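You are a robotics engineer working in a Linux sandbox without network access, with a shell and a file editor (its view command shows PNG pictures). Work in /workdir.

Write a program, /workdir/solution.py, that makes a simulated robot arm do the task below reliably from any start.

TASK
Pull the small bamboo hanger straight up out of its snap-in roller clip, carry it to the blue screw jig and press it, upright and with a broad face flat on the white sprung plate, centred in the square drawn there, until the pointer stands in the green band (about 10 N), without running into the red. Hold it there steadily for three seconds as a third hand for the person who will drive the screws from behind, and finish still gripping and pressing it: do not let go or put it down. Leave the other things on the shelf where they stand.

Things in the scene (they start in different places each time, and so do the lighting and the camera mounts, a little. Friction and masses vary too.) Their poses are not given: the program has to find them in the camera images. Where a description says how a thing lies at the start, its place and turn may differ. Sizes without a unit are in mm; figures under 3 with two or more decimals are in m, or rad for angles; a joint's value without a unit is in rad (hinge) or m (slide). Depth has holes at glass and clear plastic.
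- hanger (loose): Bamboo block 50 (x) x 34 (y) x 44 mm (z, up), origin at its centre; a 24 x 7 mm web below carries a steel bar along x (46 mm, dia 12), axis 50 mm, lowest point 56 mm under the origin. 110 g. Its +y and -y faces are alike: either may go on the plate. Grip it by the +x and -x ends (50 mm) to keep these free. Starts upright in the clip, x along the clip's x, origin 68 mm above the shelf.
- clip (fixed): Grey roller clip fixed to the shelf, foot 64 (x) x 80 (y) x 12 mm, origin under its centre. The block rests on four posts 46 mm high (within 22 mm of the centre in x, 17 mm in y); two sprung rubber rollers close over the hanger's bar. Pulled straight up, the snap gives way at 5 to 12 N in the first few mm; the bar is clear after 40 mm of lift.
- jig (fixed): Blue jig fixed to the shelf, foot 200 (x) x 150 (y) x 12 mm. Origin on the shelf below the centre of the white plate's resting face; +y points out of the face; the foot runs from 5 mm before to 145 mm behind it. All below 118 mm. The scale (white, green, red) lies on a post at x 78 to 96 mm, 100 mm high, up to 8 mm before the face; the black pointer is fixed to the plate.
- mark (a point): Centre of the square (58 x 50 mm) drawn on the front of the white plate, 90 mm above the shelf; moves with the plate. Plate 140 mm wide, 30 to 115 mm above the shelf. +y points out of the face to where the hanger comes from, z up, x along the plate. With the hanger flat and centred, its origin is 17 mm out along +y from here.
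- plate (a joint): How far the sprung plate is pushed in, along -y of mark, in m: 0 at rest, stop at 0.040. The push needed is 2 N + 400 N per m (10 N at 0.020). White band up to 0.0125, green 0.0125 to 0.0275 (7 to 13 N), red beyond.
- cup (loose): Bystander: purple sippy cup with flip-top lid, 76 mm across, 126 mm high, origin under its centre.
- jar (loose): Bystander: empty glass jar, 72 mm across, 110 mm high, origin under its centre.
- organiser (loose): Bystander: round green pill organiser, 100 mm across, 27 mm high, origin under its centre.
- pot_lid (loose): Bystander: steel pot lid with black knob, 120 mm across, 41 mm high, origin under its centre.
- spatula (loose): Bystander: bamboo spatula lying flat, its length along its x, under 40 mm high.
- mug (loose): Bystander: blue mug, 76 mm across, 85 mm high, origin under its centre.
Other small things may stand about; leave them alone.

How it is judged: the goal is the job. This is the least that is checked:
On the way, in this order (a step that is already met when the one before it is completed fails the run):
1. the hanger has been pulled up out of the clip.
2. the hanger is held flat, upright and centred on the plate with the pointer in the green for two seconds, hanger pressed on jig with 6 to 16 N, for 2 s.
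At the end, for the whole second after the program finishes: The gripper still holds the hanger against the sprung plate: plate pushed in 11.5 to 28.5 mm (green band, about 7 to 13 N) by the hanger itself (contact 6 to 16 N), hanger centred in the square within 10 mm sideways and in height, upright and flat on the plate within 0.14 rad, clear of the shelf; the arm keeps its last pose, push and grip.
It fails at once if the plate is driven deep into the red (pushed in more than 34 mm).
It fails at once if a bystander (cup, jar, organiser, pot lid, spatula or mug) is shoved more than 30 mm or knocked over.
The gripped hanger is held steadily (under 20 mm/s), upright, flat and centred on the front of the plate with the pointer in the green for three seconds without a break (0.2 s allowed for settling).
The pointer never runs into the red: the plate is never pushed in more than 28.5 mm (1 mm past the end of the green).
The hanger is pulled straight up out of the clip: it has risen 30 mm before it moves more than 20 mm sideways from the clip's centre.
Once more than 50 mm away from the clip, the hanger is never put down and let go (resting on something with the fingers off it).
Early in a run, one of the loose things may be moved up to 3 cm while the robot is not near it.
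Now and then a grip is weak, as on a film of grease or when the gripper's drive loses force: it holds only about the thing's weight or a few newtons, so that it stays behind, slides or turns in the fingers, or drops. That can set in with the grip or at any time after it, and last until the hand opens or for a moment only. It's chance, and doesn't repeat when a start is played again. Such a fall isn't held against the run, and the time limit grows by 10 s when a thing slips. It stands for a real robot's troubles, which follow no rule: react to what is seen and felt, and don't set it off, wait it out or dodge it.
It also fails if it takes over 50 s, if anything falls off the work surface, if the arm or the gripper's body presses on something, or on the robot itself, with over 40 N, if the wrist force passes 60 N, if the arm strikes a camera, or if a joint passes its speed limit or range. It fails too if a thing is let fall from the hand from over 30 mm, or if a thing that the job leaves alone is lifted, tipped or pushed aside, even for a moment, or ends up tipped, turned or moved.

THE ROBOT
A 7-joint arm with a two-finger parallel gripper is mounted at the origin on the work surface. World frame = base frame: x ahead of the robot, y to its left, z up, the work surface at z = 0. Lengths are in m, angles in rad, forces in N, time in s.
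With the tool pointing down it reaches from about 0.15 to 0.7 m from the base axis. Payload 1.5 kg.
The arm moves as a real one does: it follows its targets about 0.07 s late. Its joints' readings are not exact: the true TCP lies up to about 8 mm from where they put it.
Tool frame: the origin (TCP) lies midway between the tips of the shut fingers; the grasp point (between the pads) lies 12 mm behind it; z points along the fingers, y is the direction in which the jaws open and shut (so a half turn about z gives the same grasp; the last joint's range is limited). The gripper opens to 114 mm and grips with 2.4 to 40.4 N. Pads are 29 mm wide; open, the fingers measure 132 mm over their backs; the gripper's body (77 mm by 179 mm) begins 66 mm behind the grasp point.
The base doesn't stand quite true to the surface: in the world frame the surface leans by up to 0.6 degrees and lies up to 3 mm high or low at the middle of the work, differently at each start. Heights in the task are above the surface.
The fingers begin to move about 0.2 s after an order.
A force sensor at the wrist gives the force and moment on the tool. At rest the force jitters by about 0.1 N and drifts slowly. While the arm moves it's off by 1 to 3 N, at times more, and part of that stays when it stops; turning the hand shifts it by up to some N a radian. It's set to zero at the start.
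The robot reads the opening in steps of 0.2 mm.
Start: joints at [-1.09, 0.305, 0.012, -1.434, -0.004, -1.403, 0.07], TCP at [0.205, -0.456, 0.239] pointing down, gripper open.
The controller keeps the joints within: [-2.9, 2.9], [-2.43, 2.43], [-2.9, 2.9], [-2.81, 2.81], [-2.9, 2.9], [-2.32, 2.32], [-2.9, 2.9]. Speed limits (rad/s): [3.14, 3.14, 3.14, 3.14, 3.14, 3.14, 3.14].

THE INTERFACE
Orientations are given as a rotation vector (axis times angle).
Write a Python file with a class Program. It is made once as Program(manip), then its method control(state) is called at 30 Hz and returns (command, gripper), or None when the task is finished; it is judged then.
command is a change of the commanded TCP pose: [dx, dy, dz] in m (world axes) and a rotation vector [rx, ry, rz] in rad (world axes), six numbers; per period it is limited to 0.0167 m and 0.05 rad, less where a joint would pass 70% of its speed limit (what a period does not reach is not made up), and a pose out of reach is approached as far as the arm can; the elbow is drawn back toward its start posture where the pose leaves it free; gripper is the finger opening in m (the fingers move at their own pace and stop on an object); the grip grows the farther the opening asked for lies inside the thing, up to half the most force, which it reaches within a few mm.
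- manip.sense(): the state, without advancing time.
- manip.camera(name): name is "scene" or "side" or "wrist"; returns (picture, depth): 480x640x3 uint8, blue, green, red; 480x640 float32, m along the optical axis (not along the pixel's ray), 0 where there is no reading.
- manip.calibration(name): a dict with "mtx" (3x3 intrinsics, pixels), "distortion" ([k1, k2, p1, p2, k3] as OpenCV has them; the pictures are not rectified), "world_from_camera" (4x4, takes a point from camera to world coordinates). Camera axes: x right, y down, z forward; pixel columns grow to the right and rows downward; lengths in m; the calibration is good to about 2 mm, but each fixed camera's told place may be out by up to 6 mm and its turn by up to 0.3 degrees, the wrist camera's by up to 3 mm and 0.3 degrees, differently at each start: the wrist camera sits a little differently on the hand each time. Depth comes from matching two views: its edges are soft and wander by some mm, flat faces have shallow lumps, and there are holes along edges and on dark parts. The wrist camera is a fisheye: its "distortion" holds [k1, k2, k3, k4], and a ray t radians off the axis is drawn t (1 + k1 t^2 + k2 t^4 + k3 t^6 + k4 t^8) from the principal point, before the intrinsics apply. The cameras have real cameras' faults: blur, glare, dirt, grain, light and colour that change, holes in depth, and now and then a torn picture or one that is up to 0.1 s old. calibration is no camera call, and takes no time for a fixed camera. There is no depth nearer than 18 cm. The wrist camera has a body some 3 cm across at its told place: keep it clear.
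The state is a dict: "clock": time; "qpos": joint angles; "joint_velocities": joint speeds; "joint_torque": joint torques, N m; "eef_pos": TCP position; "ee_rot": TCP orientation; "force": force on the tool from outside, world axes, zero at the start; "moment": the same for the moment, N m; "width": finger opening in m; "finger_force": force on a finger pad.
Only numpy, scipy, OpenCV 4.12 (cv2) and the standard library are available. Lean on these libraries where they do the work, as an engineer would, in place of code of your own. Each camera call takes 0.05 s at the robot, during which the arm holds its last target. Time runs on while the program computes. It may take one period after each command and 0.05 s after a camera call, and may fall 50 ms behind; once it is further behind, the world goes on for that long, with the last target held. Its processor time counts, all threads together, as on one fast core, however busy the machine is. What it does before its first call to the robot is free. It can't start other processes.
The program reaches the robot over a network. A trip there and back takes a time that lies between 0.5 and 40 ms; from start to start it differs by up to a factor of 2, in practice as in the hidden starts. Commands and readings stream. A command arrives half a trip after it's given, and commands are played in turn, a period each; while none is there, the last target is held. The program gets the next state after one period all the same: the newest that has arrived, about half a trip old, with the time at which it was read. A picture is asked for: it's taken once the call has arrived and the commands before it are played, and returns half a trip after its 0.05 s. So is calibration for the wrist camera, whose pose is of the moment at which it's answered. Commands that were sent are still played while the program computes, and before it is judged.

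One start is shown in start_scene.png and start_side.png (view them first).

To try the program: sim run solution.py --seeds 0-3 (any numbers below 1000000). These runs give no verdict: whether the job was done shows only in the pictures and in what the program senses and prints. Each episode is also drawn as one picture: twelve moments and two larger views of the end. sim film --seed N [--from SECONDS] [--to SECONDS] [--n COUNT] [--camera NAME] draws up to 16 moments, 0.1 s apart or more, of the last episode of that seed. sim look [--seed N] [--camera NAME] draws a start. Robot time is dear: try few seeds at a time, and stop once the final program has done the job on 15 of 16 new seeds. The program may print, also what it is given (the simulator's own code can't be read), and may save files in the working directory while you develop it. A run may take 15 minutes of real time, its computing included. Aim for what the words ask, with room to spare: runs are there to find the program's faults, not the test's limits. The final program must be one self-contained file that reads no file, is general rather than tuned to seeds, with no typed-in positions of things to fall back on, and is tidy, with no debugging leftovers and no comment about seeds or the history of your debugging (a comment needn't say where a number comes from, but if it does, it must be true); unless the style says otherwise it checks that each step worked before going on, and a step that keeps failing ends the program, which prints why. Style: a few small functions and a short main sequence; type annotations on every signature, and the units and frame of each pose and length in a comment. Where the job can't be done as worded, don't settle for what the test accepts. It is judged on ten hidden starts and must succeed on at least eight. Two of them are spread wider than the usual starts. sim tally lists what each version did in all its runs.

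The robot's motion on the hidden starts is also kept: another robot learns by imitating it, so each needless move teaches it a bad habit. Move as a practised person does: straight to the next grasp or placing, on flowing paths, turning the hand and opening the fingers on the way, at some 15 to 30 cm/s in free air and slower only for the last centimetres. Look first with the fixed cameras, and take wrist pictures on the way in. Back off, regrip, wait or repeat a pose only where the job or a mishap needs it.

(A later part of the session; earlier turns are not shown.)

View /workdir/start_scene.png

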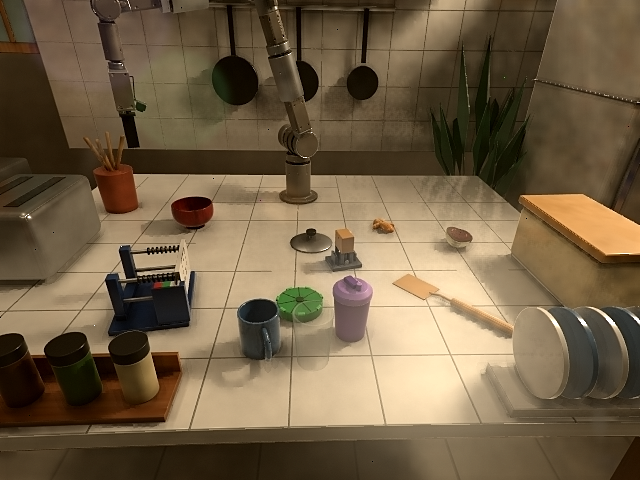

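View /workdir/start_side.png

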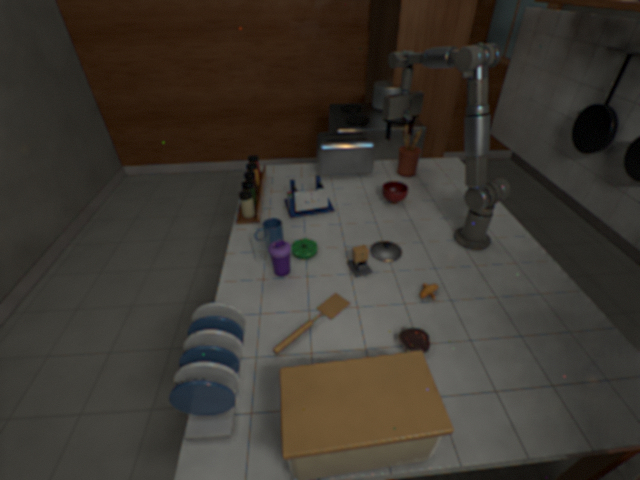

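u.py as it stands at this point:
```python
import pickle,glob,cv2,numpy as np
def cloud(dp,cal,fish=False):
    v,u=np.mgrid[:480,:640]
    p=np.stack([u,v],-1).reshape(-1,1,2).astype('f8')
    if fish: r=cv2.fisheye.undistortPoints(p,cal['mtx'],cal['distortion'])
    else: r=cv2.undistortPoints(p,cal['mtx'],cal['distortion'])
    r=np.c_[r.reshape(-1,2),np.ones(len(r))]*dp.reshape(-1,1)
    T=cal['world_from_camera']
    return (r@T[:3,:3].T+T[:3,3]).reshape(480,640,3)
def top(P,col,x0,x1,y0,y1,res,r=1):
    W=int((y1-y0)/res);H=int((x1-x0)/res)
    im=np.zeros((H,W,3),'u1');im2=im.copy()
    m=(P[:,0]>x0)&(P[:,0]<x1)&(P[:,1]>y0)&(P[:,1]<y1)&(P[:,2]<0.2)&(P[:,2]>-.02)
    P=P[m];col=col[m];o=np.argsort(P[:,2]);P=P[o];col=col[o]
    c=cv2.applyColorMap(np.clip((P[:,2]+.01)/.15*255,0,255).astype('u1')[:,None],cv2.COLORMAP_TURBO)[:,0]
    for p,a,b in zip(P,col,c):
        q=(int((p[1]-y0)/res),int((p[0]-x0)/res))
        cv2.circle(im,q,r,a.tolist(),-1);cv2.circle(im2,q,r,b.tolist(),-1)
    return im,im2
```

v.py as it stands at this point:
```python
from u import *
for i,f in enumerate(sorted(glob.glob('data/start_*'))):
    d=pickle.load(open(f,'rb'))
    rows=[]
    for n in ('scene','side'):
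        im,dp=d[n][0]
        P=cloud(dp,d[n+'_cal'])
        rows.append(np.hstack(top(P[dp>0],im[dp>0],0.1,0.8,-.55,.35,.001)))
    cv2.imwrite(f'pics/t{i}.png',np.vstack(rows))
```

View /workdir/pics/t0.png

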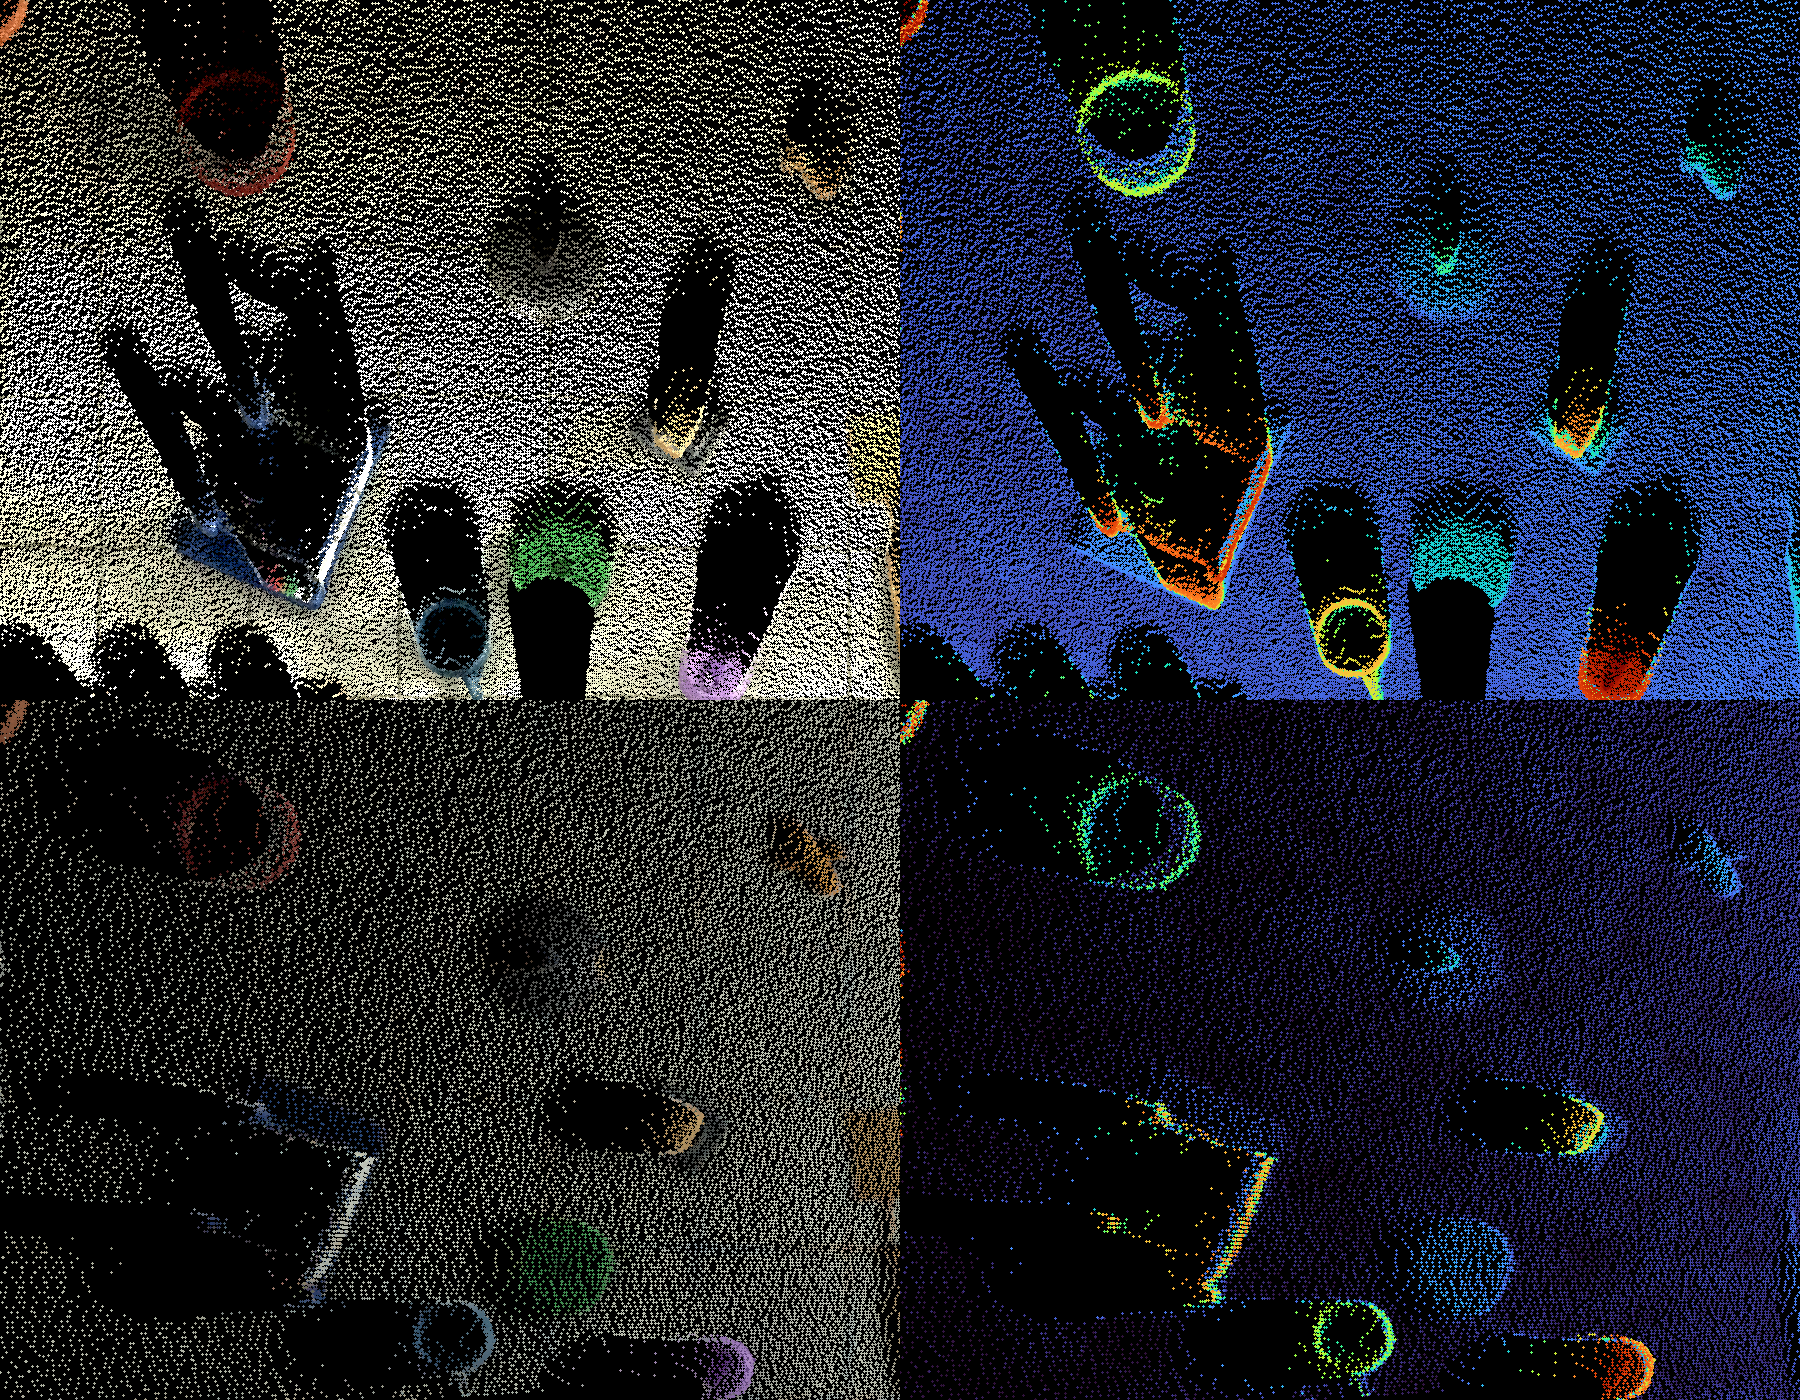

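```bash
cd /workdir; cat > ex.py <<'E'
import numpy as np, pickle
from scipy.spatial.transform import Rotation as R
def down(yaw): # tool x = -y of the thing
    return R.from_euler('z',yaw-np.pi/2)*R.from_euler('x',np.pi)
class Program:
    def __init__(s, m):
        s.m=m; s.g=s.main(); s.log=[]; s.pics=[]; s.w=0.114
    def control(s, st):
        s.st=st
        c=next(s.g,None)
        if c is None:
            pickle.dump((s.log,s.pics),open('data/ex.pkl','wb')); return None
        s.log.append(dict(st,cmd=s.p.copy(),tag=s.tag))
        return c,s.w
    def go(s,p,r,T):
        p0,r0=s.p.copy(),s.r; dr=(r*r0.inv()).as_rotvec(); n=int(T*30)
        for i in range(1,n+1):
            u=i/n;u=u*u*(3-2*u)
            q=p0+u*(np.array(p)-p0); rr=R.from_rotvec(u*dr)*r0
            c=np.r_[q-s.p,(rr*s.r.inv()).as_rotvec()]; s.p,s.r=q,rr
            yield c
    def wait(s,T):
        for i in range(int(T*30)): yield np.zeros(6)
    def pic(s,names=('wrist',)):
        for n in names:
            t0=s.m.sense()['clock'];a=s.m.camera(n);t1=s.m.sense()['clock'];c=s.m.calibration(n);st=s.m.sense()
            print(s.tag,n,t0,t1,st['clock'])
            s.pics.append((s.tag,n,a,c,st))
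    def main(s):
        s.p=s.st['eef_pos'].copy(); s.r=R.from_rotvec(s.st['ee_rot'])
        y=-0.37; r=down(y); n=np.array([-np.sin(y),np.cos(y),0])
        h=np.array([.527,.125,.056]); j=np.array([.615,-.205,.078]); z=np.array([0,0,1.])
        s.tag='overjig'; yield from s.go(j+z*.12,r,2.2); yield from s.wait(.3); s.pic()
        s.tag='look'; s.w=.085; yield from s.go(h+z*.13,r,1.6); yield from s.wait(.3); s.pic()
        s.tag='look2'; yield from s.go(h+z*.08,r,.6); yield from s.wait(.3); s.pic()
        s.tag='down'; yield from s.go(h+n*.004,r,1); yield from s.wait(.3); s.pic(('wrist','scene'))
        s.tag='grip'; s.w=.03; yield from s.wait(1); s.pic()
        s.tag='lift'; yield from s.go(s.p+z*.08,r,1.2); yield from s.wait(.3); s.pic(('wrist','scene','side'))
        s.tag='carry'; yield from s.go(j+n*.14+z*.04,r,1.2); yield from s.wait(.3); s.pic()
        s.tag='carry2'; yield from s.go(j+n*.08,r,.7); yield from s.wait(.3); s.pic()
        s.tag='near'; yield from s.go(j+n*.04,r,.6); yield from s.wait(.3); s.pic()
        s.tag='press'; yield from s.go(j+n*.003,r,2); yield from s.wait(1); s.pic(('wrist','scene','side'))
E
sim run ex.py --seeds 0; cat > v.py <<'E'
from u import *
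log,pics=pickle.load(open('data/ex.pkl','rb'))
np.set_printoptions(precision=1,suppress=True,linewidth=200)
for i,l in enumerate(log):
    if i%3==0 or l['tag'] in('lift','grip'): print('%.2f'%l['clock'],l['tag'],l['cmd']*1e3,(l['eef_pos']-l['cmd'])*1e3,l['force'],l['moment']*10,'%.1f %.1f'%(l['width']*1e3,l['finger_force']))
w=[p[2][0] for p in pics if p[1]=='wrist']
print(len(w))
cv2.imwrite('pics/w.png',np.vstack([np.hstack([cv2.resize(x[60:340,160:480],None,fx=2,fy=2,interpolation=cv2.INTER_CUBIC) for x in w[i:i+3]]) for i in (0,3,7)]))
E
python3 v.py
```

View /workdir/pics/w.png

```text
seed 0: ran (18.47 s, 0.08 s of it while the program computed)
  peaks (forces smoothed over 0.04 s; joint_speed as a share of its limit): {'wrist_N': 8.25, 'joint_speed': 0.37}
  printed:
    overjig wrist 2.4833 2.5667 2.6
    look wrist 4.5 4.5833 4.6167
    look2 wrist 5.5167 5.6 5.6333
    down wrist 6.9333 7.0167 7.05
    down scene 7.05 7.1333 7.1333
    grip wrist 8.1333 8.2167 8.25
    lift wrist 9.75 9.8333 9.8667
    lift scene 9.8667 9.95 9.95
    lift side 9.95 10.0333 10.0333
    carry wrist 11.5333 11.6167 11.65
    carry2 wrist 12.65 12.7333 12.7667
    near wrist 13.6667 13.75 13.7833
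    press wrist 16.7833 16.8667 16.9
    press scene 16.9 16.9833 16.9833
    press side 16.9833 17.0667 17.0667
seed 0 drawn, picture: /workdir/pics/film_3_0.png
1 run
0.00 overjig [ 208.3 -454.2  238.3] [-0.3 -0.2  0. ] [0. 0. 0.] [-0. -0. -0.] 114.1 0.0
0.08 overjig [ 212.4 -451.7  237.9] [-4.3 -2.6  0.5] [ 0.2 -0.1  0.1] [ 0.1 -0.2 -0.1] 114.1 0.0
0.18 overjig [ 220.8 -446.6  237. ] [-12.6  -7.8   1.7] [-0.1  0.3  0.1] [ 0.1 -0.   0. ] 114.1 0.0
0.28 overjig [ 233.3 -438.9  235.8] [-21.9 -13.9   3.9] [-1.1 -1.4  0.3] [-0.7  1.1 -0.1] 114.1 0.0
0.38 overjig [ 249.2 -429.2  234.2] [-25.4 -16.5   4.5] [-1.1 -0.1  0.6] [-0.2  0.2  0.1] 113.9 0.0
0.48 overjig [ 268.2 -417.5  232.3] [-27.  -18.1   4.8] [ 0.2 -0.3  0.1] [-0.1  0.1 -0. ] 113.9 0.0
0.58 overjig [ 289.8 -404.3  230.2] [-31.2 -20.6   5.2] [-1.7 -0.2 -0.6] [-0.1  0.5 -0. ] 113.9 0.0
0.68 overjig [ 313.6 -389.7  227.8] [-33.8 -22.2   6.1] [-1.2  0.3 -0. ] [0.  0.1 0.1] 113.9 0.0
0.78 overjig [ 339.  -374.1  225.3] [-36.2 -23.4   8.1] [-1.  -0.2  0.7] [-0.1  0.  -0. ] 113.9 0.0
0.88 overjig [ 365.6 -357.8  222.7] [-39.1 -22.9   7.3] [-0.9 -0.3 -0.7] [0.2 0.3 0. ] 113.9 0.0
0.98 overjig [ 393.1 -341.   220. ] [-40.4 -23.4   7.1] [-0.6 -0.5 -0.8] [ 0. -0.  0.] 113.9 0.0
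1.08 overjig [ 420.8 -324.   217.2] [-40.7 -23.9   7.3] [-0.1  0.8  0.3] [ 0.1 -0.  -0.1] 113.9 0.0
1.18 overjig [ 448.3 -307.1  214.5] [-40.3 -24.    7.3] [ 0.4 -0.3 -0. ] [0.1 0.  0.1] 113.9 0.0
1.28 overjig [ 475.3 -290.6  211.8] [-39.4 -23.4   7.3] [-0.7  0.1  0.2] [0.1 0.  0. ] 113.9 0.0
1.38 overjig [ 501.2 -274.7  209.3] [-37.6 -21.9   7.3] [0.7 1.  0. ] [ 0.1 -0.1 -0.1] 113.9 0.0
1.48 overjig [ 525.5 -259.8  206.9] [-34.7 -19.2   7.1] [0.9 1.  0.3] [ 0.7 -0.5 -0. ] 113.9 0.0
1.58 overjig [ 547.9 -246.1  204.6] [-32.6 -18.1   6.9] [0.2 0.5 0.2] [ 0.1 -0.2 -0.1] 113.9 0.0
1.68 overjig [ 567.8 -233.9  202.7] [-29.4 -16.    6.6] [ 0.2  0.  -0.3] [ 0.1 -0.2 -0.1] 113.9 0.0
1.78 overjig [ 584.9 -223.5  201. ] [-25.7 -13.6   6.3] [-0.6  0.5 -0.4] [ 0.2 -0.2 -0. ] 113.9 0.0
1.88 overjig [ 598.5 -215.1  199.6] [-20.9 -11.    5.9] [ 0.8 -0.  -0.3] [ 0.2 -0.2 -0. ] 113.9 0.0
1.98 overjig [ 608.3 -209.1  198.7] [-14.7  -8.2   5.4] [ 1.  -0.3 -0.2] [ 0.  -0.7 -0.1] 113.9 0.0
2.08 overjig [ 613.9 -205.7  198.1] [-9.3 -4.6  4.8] [ 0.5 -0.  -0.1] [ 0.2 -0.3 -0.1] 113.9 0.0
2.18 overjig [ 615. -205.  198.] [-3.9 -1.2  3.8] [ 0.4  0.4 -0.2] [ 0.3 -0.4 -0. ] 113.9 0.0
2.28 overjig [ 615. -205.  198.] [-2.1 -0.3  2.4] [ 0.4  0.2 -0.1] [ 0.2 -0.2 -0. ] 113.9 0.0
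2.38 overjig [ 615. -205.  198.] [-2.7 -0.9  1.7] [ 0.2 -0.1 -0.3] [ 0.1 -0.1 -0. ] 113.9 0.0
2.48 look [ 614.9 -204.6  198. ] [-3.2 -1.   1.1] [ 0.2 -0.3 -0.2] [-0.  -0.1  0. ] 113.9 0.0
2.70 look [ 613.3 -198.5  197.8] [-1.7 -6.9  0.7] [ 0.4  0.1 -0.3] [ 0.1 -0.1 -0. ] 113.9 0.0
2.80 look [ 609.9 -186.   197.3] [  3.3 -19.5  -0.3] [ 0.9 -0.3 -0.4] [-0.1 -0.3  0. ] 113.9 0.0
2.90 look [ 605.1 -168.   196.7] [  1.4 -30.6  -1.8] [ 0.5 -1.6  0. ] [-0.8  0.1 -0. ] 110.2 0.0
3.00 look [ 599.1 -145.5  195.8] [  4.9 -34.2  -1.5] [ 0.1 -1.1  0.2] [ 0.3 -0.3  0. ] 100.0 0.0
3.10 look [ 592.2 -119.4  194.9] [  7.3 -37.5  -1.1] [0.9 0.5 0.3] [ 0.1 -0.1 -0. ] 88.9 0.0
3.20 look [584.6 -90.8 193.8] [  8.  -41.6  -0.7] [ 0.2 -1.  -0.2] [-0.3 -0.1 -0. ] 85.4 0.0
3.30 look [576.5 -60.6 192.7] [  8.9 -43.4  -0.4] [ 0.6 -0.7 -0.4] [-0.1 -0.1 -0. ] 85.1 0.0
3.40 look [568.3 -29.7 191.6] [  9.4 -44.   -0.1] [-0.  -0.7  0.4] [-0.1 -0.1  0. ] 84.9 0.0
3.50 look [560.1   0.9 190.5] [  9.5 -43.4   0.1] [ 0.9  0.1 -0.7] [-0.1 -0.1  0. ] 84.9 0.0
3.60 look [552.3  30.1 189.4] [  9.1 -40.8   0.3] [-0.1 -0.2 -1. ] [-0.2 -0.1 -0.1] 84.9 0.0
3.70 look [545.1  57.2 188.5] [  8.2 -37.7   0.3] [ 0.4 -0.4  0.2] [ 0.1 -0.1 -0. ] 84.9 0.0
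3.80 look [538.7  81.  187.6] [  6.7 -33.5   0.2] [ 0.7 -0.2  0.3] [ 0.2 -0.  -0. ] 84.9 0.0
3.90 look [533.5 100.6 186.9] [  4.7 -27.9  -0. ] [ 0.5 -0.1 -0.8] [ 0.3  0.  -0. ] 84.9 0.0
4.00 look [529.7 115.  186.4] [  2.8 -21.2  -0.3] [-0.3  0.7 -0.2] [ 0.5 -0.  -0. ] 84.9 0.0
4.10 look [527.4 123.3 186.1] [  0.7 -13.2  -0.6] [ 0.5  0.  -0.1] [ 0.4 -0.1  0. ] 84.9 0.0
4.20 look [527. 125. 186.] [-1.7 -4.6 -0.7] [0.5 0.2 0.2] [ 0.5 -0.  -0. ] 84.9 0.0
4.30 look [527. 125. 186.] [-2.8 -0.6 -0.5] [ 0.5  0.2 -0.1] [ 0.3 -0.1  0. ] 84.9 0.0
4.40 look [527. 125. 186.] [-2.7 -1.2 -0.1] [ 0.2 -0.  -0.2] [-0.  -0.1 -0. ] 84.9 0.0
4.50 look2 [527.  125.  185.6] [-2.8 -2.   0.5] [ 0.5 -0.1 -0.1] [ 0.  -0.1  0. ] 84.9 0.0
4.72 look2 [527.  125.  179.7] [-2.8 -1.9  6.5] [ 0.3 -0.1  0.1] [-0.  -0.  -0.1] 84.9 0.0
4.82 look2 [527.  125.  169.2] [-2.5 -1.7 14.6] [ 0.5 -0.1  0.1] [-0.1 -0.2  0.1] 84.9 0.0
4.92 look2 [527.  125.  156.9] [-2.3 -1.6 19.3] [0.8 0.  0.7] [-0.  -0.2  0. ] 84.9 0.0
5.02 look2 [527.  125.  145.4] [-2.7 -1.6 17.8] [ 0.7 -0.4 -0.1] [ 0.  -0.1  0. ] 84.9 0.0
5.12 look2 [527.  125.  137.7] [-3.  -1.6 12.6] [-0.1 -0.  -0.4] [-0.  -0.1 -0. ] 84.9 0.0
5.22 look2 [527. 125. 136.] [-3.2 -1.6  4.4] [ 0.8 -0.5 -0.3] [ 0.  -0.1 -0.1] 84.9 0.0
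5.32 look2 [527. 125. 136.] [-3.3 -1.6  0.3] [ 0.4 -0.1 -0.6] [ 0. -0. -0.] 84.9 0.0
5.42 look2 [527. 125. 136.] [-3.1 -1.7  0.2] [ 0.4  0.1 -0.2] [-0.1 -0.2  0. ] 84.9 0.0
5.52 down [527.  125.  135.7] [-3.3 -1.7  0.3] [ 0.4 -0.2  0.2] [-0.  -0.2  0. ] 84.9 0.0
5.73 down [527.1 125.2 132.1] [-3.6 -1.9  3.7] [ 0.5 -0.1  0.4] [ 0.  -0.1  0. ] 84.9 0.0
5.83 down [527.2 125.5 125. ] [-2.2 -1.9  9.4] [ 0.7 -0.2  0.4] [ 0.  -0.2 -0. ] 84.9 0.0
5.93 down [527.4 126.  115.3] [-1.5 -1.7 13.1] [1.  0.2 0.7] [-0.  -0.2  0.1] 84.9 0.0
6.03 down [527.6 126.5 104. ] [-2.6 -2.1 15. ] [0.6 0.  0.4] [-0.  -0.1 -0. ] 84.9 0.0
6.13 down [527.8 127.1  92. ] [-3.1 -2.3 15.6] [ 0.1 -0.2  0.2] [-0.  -0.2 -0. ] 84.9 0.0
6.23 down [528.  127.6  80.4] [-3.2 -2.3 15.2] [-0.1 -0.4  0.2] [-0. -0. -0.] 84.9 0.0
6.33 down [528.2 128.1  70. ] [-3.3 -2.2 13.7] [-0.  -0.3  0.5] [ 0.  -0.2 -0. ] 84.9 0.0
6.43 down [528.3 128.5  61.9] [-3.3 -2.1 10.9] [ 0.  -0.1 -0.2] [-0.  -0.1  0. ] 84.9 0.0
6.53 down [528.4 128.7  57. ] [-3.3 -1.9  7. ] [-0.1 -0.5 -0.1] [ 0.  -0.1 -0. ] 84.9 0.0
6.63 down [528.4 128.7  56. ] [-3.2 -1.7  2.1] [ 0.3  0.1 -0.2] [ 0.  -0.1 -0. ] 84.9 0.0
6.73 down [528.4 128.7  56. ] [-3.1 -1.6  0. ] [ 0.4  0.1 -0.1] [ 0.1 -0.1 -0. ] 84.9 0.0
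6.83 down [528.4 128.7  56. ] [-3.1 -1.7  0.1] [0.2 0.1 0. ] [-0.  -0.1  0. ] 84.9 0.0
6.93 grip [528.4 128.7  56. ] [-3.2 -1.7  0.1] [0.3 0.2 0.1] [ 0.1 -0.1  0. ] 84.9 0.0
7.17 grip [528.4 128.7  56. ] [-3.2 -1.7  0.1] [0.3 0.2 0.1] [ 0.1 -0.1 -0. ] 84.9 0.0
7.20 grip [528.4 128.7  56. ] [-3.2 -1.7  0.1] [0.4 0.2 0. ] [ 0.1 -0.1  0. ] 84.9 0.0
7.23 grip [528.4 128.7  56. ] [-3.2 -1.7  0.1] [ 0.4  0.2 -0. ] [ 0.1 -0.2 -0. ] 84.9 0.0
7.27 grip [528.4 128.7  56. ] [-3.3 -1.7  0.1] [0.1 0.2 0. ] [ 0.1 -0.  -0. ] 84.9 0.0
7.30 grip [528.4 128.7  56. ] [-3.3 -1.7  0. ] [ 0.5  0.1 -0. ] [ 0.1 -0.2  0. ] 84.9 0.0
7.33 grip [528.4 128.7  56. ] [-3.4 -1.7 -0. ] [ 0.4  0.1 -0.1] [-0.  -0.1 -0. ] 84.9 0.0
7.37 grip [528.4 128.7  56. ] [-3.4 -1.8 -0.1] [ 0.3  0.1 -0.1] [ 0.  -0.1  0. ] 84.9 0.0
7.40 grip [528.4 128.7  56. ] [-3.4 -1.8 -0.1] [0.5 0.  0.1] [ 0.  -0.2  0. ] 83.8 0.0
7.43 grip [528.4 128.7  56. ] [-3.5 -1.8 -0.2] [ 0.4  0.1 -0. ] [-0.  -0.1 -0. ] 81.2 0.0
7.47 grip [528.4 128.7  56. ] [-3.5 -1.8 -0.2] [ 0.4 -0.1 -0. ] [ 0.  -0.1 -0. ] 78.0 0.0
7.50 grip [528.4 128.7  56. ] [-3.6 -1.8 -0.2] [ 0.5 -0.1  0. ] [-0.  -0.2  0. ] 74.5 0.0
7.53 grip [528.4 128.7  56. ] [-3.6 -1.8 -0.3] [ 0.4  0.1 -0.1] [ 0.1 -0.1  0. ] 71.0 0.0
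7.57 grip [528.4 128.7  56. ] [-3.6 -1.8 -0.3] [ 0.5  0.  -0. ] [-0.  -0.2  0. ] 67.3 0.0
7.60 grip [528.4 128.7  56. ] [-3.7 -1.8 -0.3] [ 0.5  0.  -0. ] [ 0.1 -0.2  0. ] 63.6 0.0
7.63 grip [528.4 128.7  56. ] [-3.7 -1.8 -0.3] [0.5 0.  0. ] [-0.  -0.1  0. ] 59.9 0.0
7.67 grip [528.4 128.7  56. ] [-4.1 -1.8 -0.4] [-0.1  0.2  0.1] [0.2 1.7 0. ] 55.9 0.6
7.70 grip [528.4 128.7  56. ] [-4.6 -1.9 -0.4] [-0.9 -0.4 -0.2] [-0.6  2.7 -0.1] 53.1 19.6
7.73 grip [528.4 128.7  56. ] [-4.5 -2.  -0.4] [-0.5 -0.   0.4] [0.1 2.8 0. ] 53.1 19.5
7.77 grip [528.4 128.7  56. ] [-4.5 -2.  -0.4] [-0.5 -0.1  0.1] [-0.1  2.7 -0. ] 53.1 19.5
7.80 grip [528.4 128.7  56. ] [-4.5 -2.  -0.4] [-0.4  0.   0.5] [-0.1  2.6  0. ] 53.1 19.5
7.83 grip [528.4 128.7  56. ] [-4.5 -2.  -0.4] [-0.6 -0.1  0.5] [-0.1  2.7  0.1] 53.1 19.5
7.87 grip [528.4 128.7  56. ] [-4.5 -2.  -0.4] [-0.7 -0.1  0.3] [-0.2  3.   0.1] 53.1 19.5
7.90 grip [528.4 128.7  56. ] [-4.5 -2.  -0.4] [-0.8 -0.   0.2] [-0.2  3.1  0. ] 53.1 19.5
7.93 grip [528.4 128.7  56. ] [-4.5 -2.  -0.4] [-0.8 -0.1  0.1] [-0.2  3.2  0. ] 53.1 19.5
7.97 grip [528.4 128.7  56. ] [-4.5 -2.  -0.4] [-1.  -0.2 -0. ] [-0.3  3.3  0. ] 53.1 19.5
8.00 grip [528.4 128.7  56. ] [-4.5 -2.  -0.4] [-1.1 -0.2 -0. ] [-0.4  3.6 -0. ] 53.1 19.5
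8.03 grip [528.4 128.7  56. ] [-4.4 -2.  -0.4] [-1.2 -0.3 -0.1] [-0.3  4.   0.1] 53.1 19.5
8.07 grip [528.4 128.7  56. ] [-4.4 -2.  -0.4] [-1.3 -0.2 -0.1] [-0.5  4.2  0.1] 53.1 19.5
8.10 grip [528.4 128.7  56. ] [-4.4 -2.  -0.4] [-1.2 -0.2 -0.1] [-0.5  4.4  0.1] 53.1 19.5
8.13 lift [528.4 128.7  56.2] [-4.4 -2.  -0.6] [-1.4 -0.4 -0.4] [-0.6  4.7  0.1] 53.1 19.5
8.28 lift [528.4 128.7  56.7] [-4.2 -2.  -1.1] [-1.9 -0.5 -0.6] [-1.   5.5  0.2] 53.1 19.5
8.32 lift [528.4 128.7  57.6] [-4.1 -2.  -1.9] [-1.8 -0.5 -0.7] [-1.   5.5  0.2] 53.1 19.5
8.35 lift [528.4 128.7  58.7] [-4.  -2.  -3.1] [-1.9 -0.6 -1. ] [-1.1  5.5  0.1] 53.1 19.5
8.38 lift [528.4 128.7  60.2] [-4.  -1.9 -4.5] [-2.1 -0.6 -1.5] [-1.2  5.6  0.2] 53.1 19.5
8.42 lift [528.4 128.7  61.9] [-3.7 -1.8 -6.1] [-1.7 -0.5 -2.4] [-1.3  4.9  0.1] 53.1 19.5
8.45 lift [528.4 128.7  63.9] [-3.5 -1.9 -7.8] [-1.2 -0.6 -3.2] [-1.9  3.8 -0.1] 53.1 19.5
8.48 lift [528.4 128.7  66.1] [-3.4 -2.  -9.5] [-0.7 -0.8 -4.1] [-1.7  2.5 -0.1] 53.1 19.5
8.52 lift [528.4 128.7  68.5] [ -3.3  -2.  -11.4] [-0.3 -0.1 -5.4] [-1.1  1.5  0. ] 53.1 19.5
8.55 lift [528.4 128.7  71.1] [ -3.2  -1.9 -13.1] [ 0.5 -0.1 -6.2] [-0.6  0.1  0. ] 53.1 19.5
8.58 lift [528.4 128.7  73.8] [ -3.3  -2.1 -14. ] [ 0.2 -0.2 -5.5] [-0.7  0.3 -0.2] 53.1 19.5
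8.62 lift [528.4 128.7  76.7] [ -3.2  -2.2 -14.3] [-0.  -0.8 -4. ] [-0.4  0.9 -0.3] 53.1 19.5
8.65 lift [528.4 128.7  79.8] [ -2.8  -2.2 -14.1] [-0.1 -1.2 -2.7] [-0.5  1.1 -0.2] 53.1 19.5
8.68 lift [528.4 128.7  82.9] [ -2.4  -2.5 -13.7] [-0.5 -1.7 -1.5] [-1.5  1.  -0.1] 53.1 19.5
8.72 lift [528.4 128.7  86.1] [ -1.4  -2.  -13.2] [ 0.6  0.2 -0.6] [ 0.4 -0.1  0. ] 53.1 19.5
8.75 lift [528.4 128.7  89.4] [ -0.8  -2.2 -12.9] [ 1.4 -0.7 -1.1] [-1.3 -0.4 -0.1] 53.1 19.5
8.78 lift [528.4 128.7  92.7] [ -1.2  -2.1 -12.7] [ 1.1  0.2 -1.2] [ 0.1  0.1 -0.1] 53.1 19.5
8.82 lift [528.4 128.7  96. ] [ -1.4  -2.2 -12.6] [ 0.2 -0.1 -1.9] [-0.3  0.1 -0. ] 53.1 19.5
8.85 lift [528.4 128.7  99.3] [ -1.4  -2.  -12.5] [ 0.1  0.2 -1.7] [ 0.  -0.2 -0.1] 53.1 19.5
8.88 lift [528.4 128.7 102.6] [ -1.6  -1.8 -12.4] [ 0.3 -0.  -1.5] [-0.  -0.1 -0. ] 53.1 19.5
8.92 lift [528.4 128.7 105.9] [ -1.8  -1.7 -12.2] [ 0.1 -0.2 -0.9] [-0.2 -0.  -0.1] 53.1 19.5
8.95 lift [528.4 128.7 109.1] [ -2.   -1.4 -12. ] [-0.5 -0.6 -1.5] [-0.1  0.  -0.1] 53.1 19.5
8.98 lift [528.4 128.7 112.2] [ -2.2  -1.2 -11.8] [ 0.2 -0.4 -0.8] [-0.1 -0.  -0.1] 53.1 19.5
9.02 lift [528.4 128.7 115.3] [ -2.4  -0.9 -11.5] [ 0.2 -0.2 -1. ] [-0.1  0.  -0. ] 53.1 19.5
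9.05 lift [528.4 128.7 118.2] [ -2.6  -0.5 -11.2] [-0.2 -0.2 -1.1] [0.3 0.2 0. ] 53.1 19.5
9.08 lift [528.4 128.7 120.9] [ -2.7  -0.5 -10.7] [-0.2 -0.1 -0.9] [ 0.4  0.1 -0. ] 53.1 19.5
9.12 lift [528.4 128.7 123.5] [ -2.6  -0.9 -10.2] [ 0.2 -0.5 -0.9] [-0.3 -0.1 -0. ] 53.1 19.5
9.15 lift [528.4 128.7 125.9] [-2.7 -1.1 -9.6] [ 0.7 -0.1 -1. ] [-0.1  0.  -0. ] 53.1 19.5
9.18 lift [528.4 128.7 128.1] [-2.7 -1.3 -8.9] [ 0.5 -0.4 -1. ] [-0.2 -0.1 -0. ] 53.1 19.5
9.22 lift [528.4 128.7 130.1] [-2.7 -1.2 -8.2] [ 0.2 -0.5 -1.4] [-0.1  0.   0. ] 53.1 19.5
9.25 lift [528.4 128.7 131.8] [-2.8 -1.2 -7.4] [ 0.4 -0.1 -0.9] [-0.1 -0.1 -0. ] 53.1 19.5
9.28 lift [528.4 128.7 133.3] [-2.8 -1.1 -6.5] [ 0.5 -0.2 -1. ] [-0.1 -0.  -0. ] 53.1 19.5
9.32 lift [528.4 128.7 134.4] [-2.9 -0.9 -5.5] [ 0.5 -0.1 -1.2] [-0.1 -0.  -0. ] 53.1 19.5
9.35 lift [528.4 128.7 135.3] [-2.9 -0.8 -4.5] [ 0.7  0.3 -1.2] [0.3 0.  0.1] 53.1 19.5
9.38 lift [528.4 128.7 135.8] [-2.9 -1.  -3.3] [ 0.5 -0.2 -1. ] [-0.1 -0.1 -0. ] 53.1 19.5
9.42 lift [528.4 128.7 136. ] [-2.9 -1.1 -2.1] [ 0.4 -0.2 -0.9] [-0.1 -0.  -0. ] 53.1 19.5
9.45 lift [528.4 128.7 136. ] [-2.9 -1.1 -1. ] [ 0.4 -0.  -0.9] [-0. -0. -0.] 53.1 19.5
9.48 lift [528.4 128.7 136. ] [-2.9 -1.  -0.2] [ 0.4 -0.1 -0.9] [-0.1 -0.1  0. ] 53.1 19.5
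9.52 lift [528.4 128.7 136. ] [-2.9 -1.   0.3] [ 0.4 -0.  -1.2] [ 0.  -0.1 -0.1] 53.1 19.5
9.55 lift [528.4 128.7 136. ] [-2.9 -1.1  0.4] [ 0.5 -0.1 -1.2] [-0.1 -0.1  0. ] 53.1 19.5
9.58 lift [528.4 128.7 136. ] [-3.  -1.1  0.4] [ 0.5 -0.2 -1.4] [-0.1 -0.1 -0. ] 53.1 19.5
9.62 lift [528.4 128.7 136. ] [-3.1 -1.2  0.4] [ 0.4 -0.2 -1.3] [-0.1  0.1 -0. ] 53.1 19.5
9.65 lift [528.4 128.7 136. ] [-3.  -1.2  0.4] [ 0.5 -0.3 -1.1] [-0.1  0.   0. ] 53.1 19.5
9.68 lift [528.4 128.7 136. ] [-3.  -1.2  0.4] [ 0.6 -0.2 -1.3] [-0.1 -0.2 -0. ] 53.1 19.5
9.72 lift [528.4 128.7 136. ] [-3.1 -1.2  0.4] [ 0.2 -0.3 -1.4] [-0.1  0.1  0. ] 53.1 19.5
9.75 carry [528.8 128.3 136. ] [-3.4 -0.8  0.4] [ 0.3 -0.3 -1.3] [-0.1 -0.  -0. ] 53.1 19.5
10.13 carry [533.2 121.8 135.4] [-7.7  5.6  1. ] [ 0.3 -0.  -1.5] [-0.   0.3 -0. ] 53.1 19.5
10.23 carry [542.  108.7 134.2] [-13.8  15.8   3.7] [-1.1  1.2 -0.7] [0.6 0.8 0. ] 53.1 19.5
10.33 carry [554.3  90.4 132.6] [-18.   23.2   5.1] [ 0.2  0.6 -1.3] [0.7 0.4 0. ] 53.1 19.5
10.43 carry [569.2  68.4 130.7] [-21.5  27.6   5.1] [ 0.3  0.6 -1. ] [0.3 0.4 0. ] 53.1 19.5
10.53 carry [585.7  44.  128.5] [-23.7  30.7   5.3] [ 0.6  0.  -0.6] [ 0.2  0.2 -0. ] 53.1 19.5
10.63 carry [602.7  18.7 126.3] [-24.7  31.6   5.4] [ 1.1 -0.8 -1.1] [0.2 0.1 0. ] 53.1 19.5
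10.73 carry [619.5  -6.2 124. ] [-24.5  29.3   5.5] [ 0.8 -0.8 -1. ] [-0.2  0.  -0.1] 53.1 19.5
10.83 carry [635.  -29.2 122. ] [-23.1  26.5   5.3] [ 0.1 -0.5 -1.6] [-0.  -0.1 -0. ] 53.1 19.5
10.93 carry [648.3 -48.8 120.3] [-20.6  21.7   4.9] [ 0.8 -0.8 -1.5] [-0.1 -0.1 -0. ] 53.1 19.5
11.03 carry [658.4 -63.8 118.9] [-16.3  13.4   4.3] [ 0.8 -0.6 -0.9] [ 0.2 -0.2 -0.1] 53.1 19.5
11.13 carry [664.4 -72.7 118.2] [-10.    4.4   3.6] [ 0.9 -1.  -0.9] [-0.6 -0.8 -0.1] 53.1 19.5
11.23 carry [665.6 -74.5 118. ] [-4.3 -4.6  2.5] [ 0.8 -0.2 -1.1] [-0.6 -0.6  0.1] 53.1 19.5
11.33 carry [665.6 -74.5 118. ] [-2.5 -8.   1.8] [ 0.2 -0.9 -1.3] [-0.8 -0.2 -0.1] 53.1 19.5
11.43 carry [665.6 -74.5 118. ] [-3.  -4.5  1.4] [ 0.5 -0.4 -1.6] [-0.3 -0.1  0. ] 53.1 19.5
11.53 carry2 [665.5 -74.8 117.7] [-3.8 -0.6  1.5] [-0.3 -0.4 -1.1] [-0.3  0.6 -0. ] 53.1 19.5
11.75 carry2 [663.6 -79.8 114.2] [-0.9  4.6  4.5] [ 0.5 -0.4 -1.1] [-0.2 -0.1 -0. ] 53.1 19.5
11.85 carry2 [660.  -89.  107.6] [ 4.4 12.5  9.7] [0.4 0.3 0.1] [ 0.7 -0.3  0. ] 53.1 19.5
11.95 carry2 [ 655.6 -100.4   99.4] [ 4.9 16.  10.8] [ 1.5  0.  -0.8] [ 0.5 -0.1 -0. ] 53.1 19.5
12.05 carry2 [ 651.  -112.2   91. ] [ 3.6 16.1  9.7] [ 0.5  0.4 -1.8] [ 0.1 -0.2 -0. ] 53.1 19.5
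12.15 carry2 [ 647.  -122.4   83.7] [ 3.4 12.4  8.1] [ 1.2 -0.3 -1.4] [-0.1 -0.2  0. ] 53.1 19.5
12.25 carry2 [ 644.5 -129.    79. ] [0.4 6.3 5.3] [ 0.5  0.6 -1.3] [-0.  -0.1  0.1] 53.1 19.5
12.35 carry2 [ 643.9 -130.4   78. ] [-4.2 -3.6  1.4] [-0.2 -1.3 -1.5] [-1.8  0.8 -0. ] 53.1 19.5
12.45 carry2 [ 643.9 -130.4   78. ] [-4.5 -5.2 -0.5] [-0.   0.  -1.1] [0.  0.1 0. ] 53.1 19.5
12.55 carry2 [ 643.9 -130.4   78. ] [-3.8 -3.8 -0.5] [ 0.5  0.1 -0.8] [-0.1 -0.1  0. ] 53.1 19.5
12.65 near [ 643.8 -130.7   78. ] [-3.1 -1.4 -0.6] [ 0.5  0.  -0.9] [-0.  -0.1  0.1] 53.1 19.5
12.87 near [ 642.1 -135.1   78. ] [-1.2  4.  -0.7] [ 0.6 -0.  -1.1] [ 0.  -0.3 -0.1] 53.1 19.5
12.97 near [ 639.1 -142.9   78. ] [ 1.4 11.1 -0.5] [ 0.9  0.5 -0.7] [ 0.6 -0.3 -0. ] 53.1 19.5
13.07 near [ 635.5 -152.2   78. ] [ 2.5 12.8 -0.2] [ 1.   0.6 -1. ] [ 0.3 -0.3  0. ] 53.1 19.5
13.17 near [ 632.2 -160.7   78. ] [ 2.  11.4  0.1] [ 0.3  0.1 -0.8] [-0.1 -0.1 -0. ] 53.1 19.5
13.27 near [ 630.  -166.4   78. ] [0.2 7.3 0.2] [-0.2  0.4 -1.3] [-0.1  0.1 -0. ] 53.1 19.5
13.37 near [ 629.5 -167.7   78. ] [-2.4 -0.7  0.3] [ 0.4  0.1 -1.3] [-0.1  0.   0. ] 53.1 19.5
13.47 near [ 629.5 -167.7   78. ] [-4.5 -6.5  0.4] [-0.3 -0.6 -1. ] [-0.7  0.5 -0.1] 53.1 19.5
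13.57 near [ 629.5 -167.7   78. ] [-3.4 -3.9  0.3] [ 0.1 -0.7 -1.2] [-1.  0.  0.] 53.1 19.5
13.67 press [ 629.5 -167.7   78. ] [-2.8 -0.9  0.2] [ 0.7  0.7 -1.3] [ 0.9 -0.4 -0. ] 53.1 19.5
13.88 press [ 629.3 -168.1   78. ] [-2.7 -1.   0.2] [ 0.4 -0.2 -1.3] [-0.  -0.1 -0.1] 53.1 19.5
13.98 press [ 629. -169.   78.] [-2.2  0.7  0.2] [ 0.4  0.1 -0.8] [ 0.3 -0.2 -0.1] 53.1 19.5
14.08 press [ 628.5 -170.3   78. ] [-1.9  1.6  0.2] [ 0.4  0.2 -0.9] [ 0.1 -0.1  0. ] 53.1 19.5
14.18 press [ 627.9 -171.9   78. ] [-1.9  1.6  0.3] [ 0.4  0.2 -1. ] [ 0.  -0.1 -0.1] 53.1 19.5
14.28 press [ 627.1 -173.8   78. ] [-1.8  1.5  0.3] [ 0.4  0.1 -1.1] [ 0.1 -0.1  0. ] 53.1 19.5
14.38 press [ 626.3 -175.9   78. ] [-1.8  1.4  0.3] [ 0.5 -0.2 -1.1] [ 0.1 -0.2  0. ] 53.1 19.5
14.48 press [ 625.4 -178.2   78. ] [-1.8  1.4  0.2] [ 0.4  0.1 -1. ] [ 0.  -0.1  0.1] 53.1 19.5
14.58 press [ 624.4 -180.7   78. ] [-1.7  1.5  0.2] [ 0.6  0.1 -1.4] [ 0.1 -0.1 -0. ] 53.1 19.5
14.68 press [ 623.4 -183.2   78. ] [-1.4  1.9  0.2] [ 0.7  1.  -1. ] [ 1.4 -0.5 -0. ] 53.1 19.7
14.78 press [ 622.4 -185.8   78. ] [-0.5  4.4  0.3] [ 1.1  2.6 -0.6] [ 4.8 -1.2 -0.8] 53.1 20.5
14.88 press [ 621.4 -188.4   78. ] [-0.2  5.3  0.3] [ 1.2  2.8 -0.7] [ 6.  -1.6 -1. ] 53.1 20.8
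14.98 press [ 620.5 -190.9   78. ] [-0.2  5.6  0.3] [ 1.3  4.1 -0.4] [ 8.  -1.9 -1.4] 53.1 21.3
15.08 press [ 619.6 -193.3   78. ] [-0.2  5.8  0.3] [1.5 5.2 0.1] [ 9.7 -2.3 -1.8] 53.1 21.7
15.18 press [ 618.7 -195.5   78. ] [-0.2  5.9  0.3] [1.8 5.9 0.1] [11.3 -2.7 -2. ] 53.1 22.1
15.28 press [ 617.9 -197.4   78. ] [0.1 6.5 0.3] [2.2 6.3 0.3] [12.3 -2.9 -2.2] 53.1 22.3
15.38 press [ 617.3 -199.1   78. ] [0.2 7.  0.3] [2.2 6.6 0.3] [13.2 -3.1 -2.4] 53.1 22.5
15.48 press [ 616.7 -200.5   78. ] [0.3 7.4 0.3] [2.1 7.2 0.5] [13.9 -3.3 -2.5] 53.1 22.7
15.58 press [ 616.3 -201.5   78. ] [0.4 7.5 0.3] [2.4 7.3 0.4] [14.3 -3.5 -2.7] 53.1 22.9
15.68 press [ 616.1 -202.1   78. ] [0.3 7.5 0.3] [2.8 7.8 0.4] [14.6 -3.6 -2.8] 53.1 23.0
15.78 press [ 616.1 -202.2   78. ] [0.2 7.2 0.3] [2.8 8.  0.5] [14.8 -3.7 -2.8] 53.1 23.0
15.88 press [ 616.1 -202.2   78. ] [0.2 7.2 0.3] [2.7 7.9 0.4] [14.6 -3.6 -2.9] 53.1 23.0
15.98 press [ 616.1 -202.2   78. ] [0.2 7.2 0.3] [2.7 7.9 0.5] [14.4 -3.6 -2.8] 53.1 23.0
16.08 press [ 616.1 -202.2   78. ] [0.2 7.2 0.3] [2.7 7.7 0.5] [14.4 -3.6 -2.8] 53.1 23.0
16.18 press [ 616.1 -202.2   78. ] [0.2 7.2 0.3] [2.6 7.8 0.5] [14.4 -3.5 -2.8] 53.1 23.0
16.28 press [ 616.1 -202.2   78. ] [0.2 7.2 0.3] [2.5 7.9 0.4] [14.3 -3.5 -2.8] 53.1 23.0
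16.38 press [ 616.1 -202.2   78. ] [0.2 7.2 0.3] [2.6 7.8 0.6] [14.3 -3.5 -2.8] 53.1 23.0
16.48 press [ 616.1 -202.2   78. ] [0.2 7.2 0.3] [2.7 7.8 0.5] [14.4 -3.5 -2.7] 53.1 23.0
16.58 press [ 616.1 -202.2   78. ] [0.2 7.2 0.3] [2.6 7.9 0.6] [14.4 -3.6 -2.7] 53.1 23.0
16.68 press [ 616.1 -202.2   78. ] [0.2 7.2 0.3] [2.6 7.9 0.4] [14.3 -3.5 -2.7] 53.1 23.0
10
```

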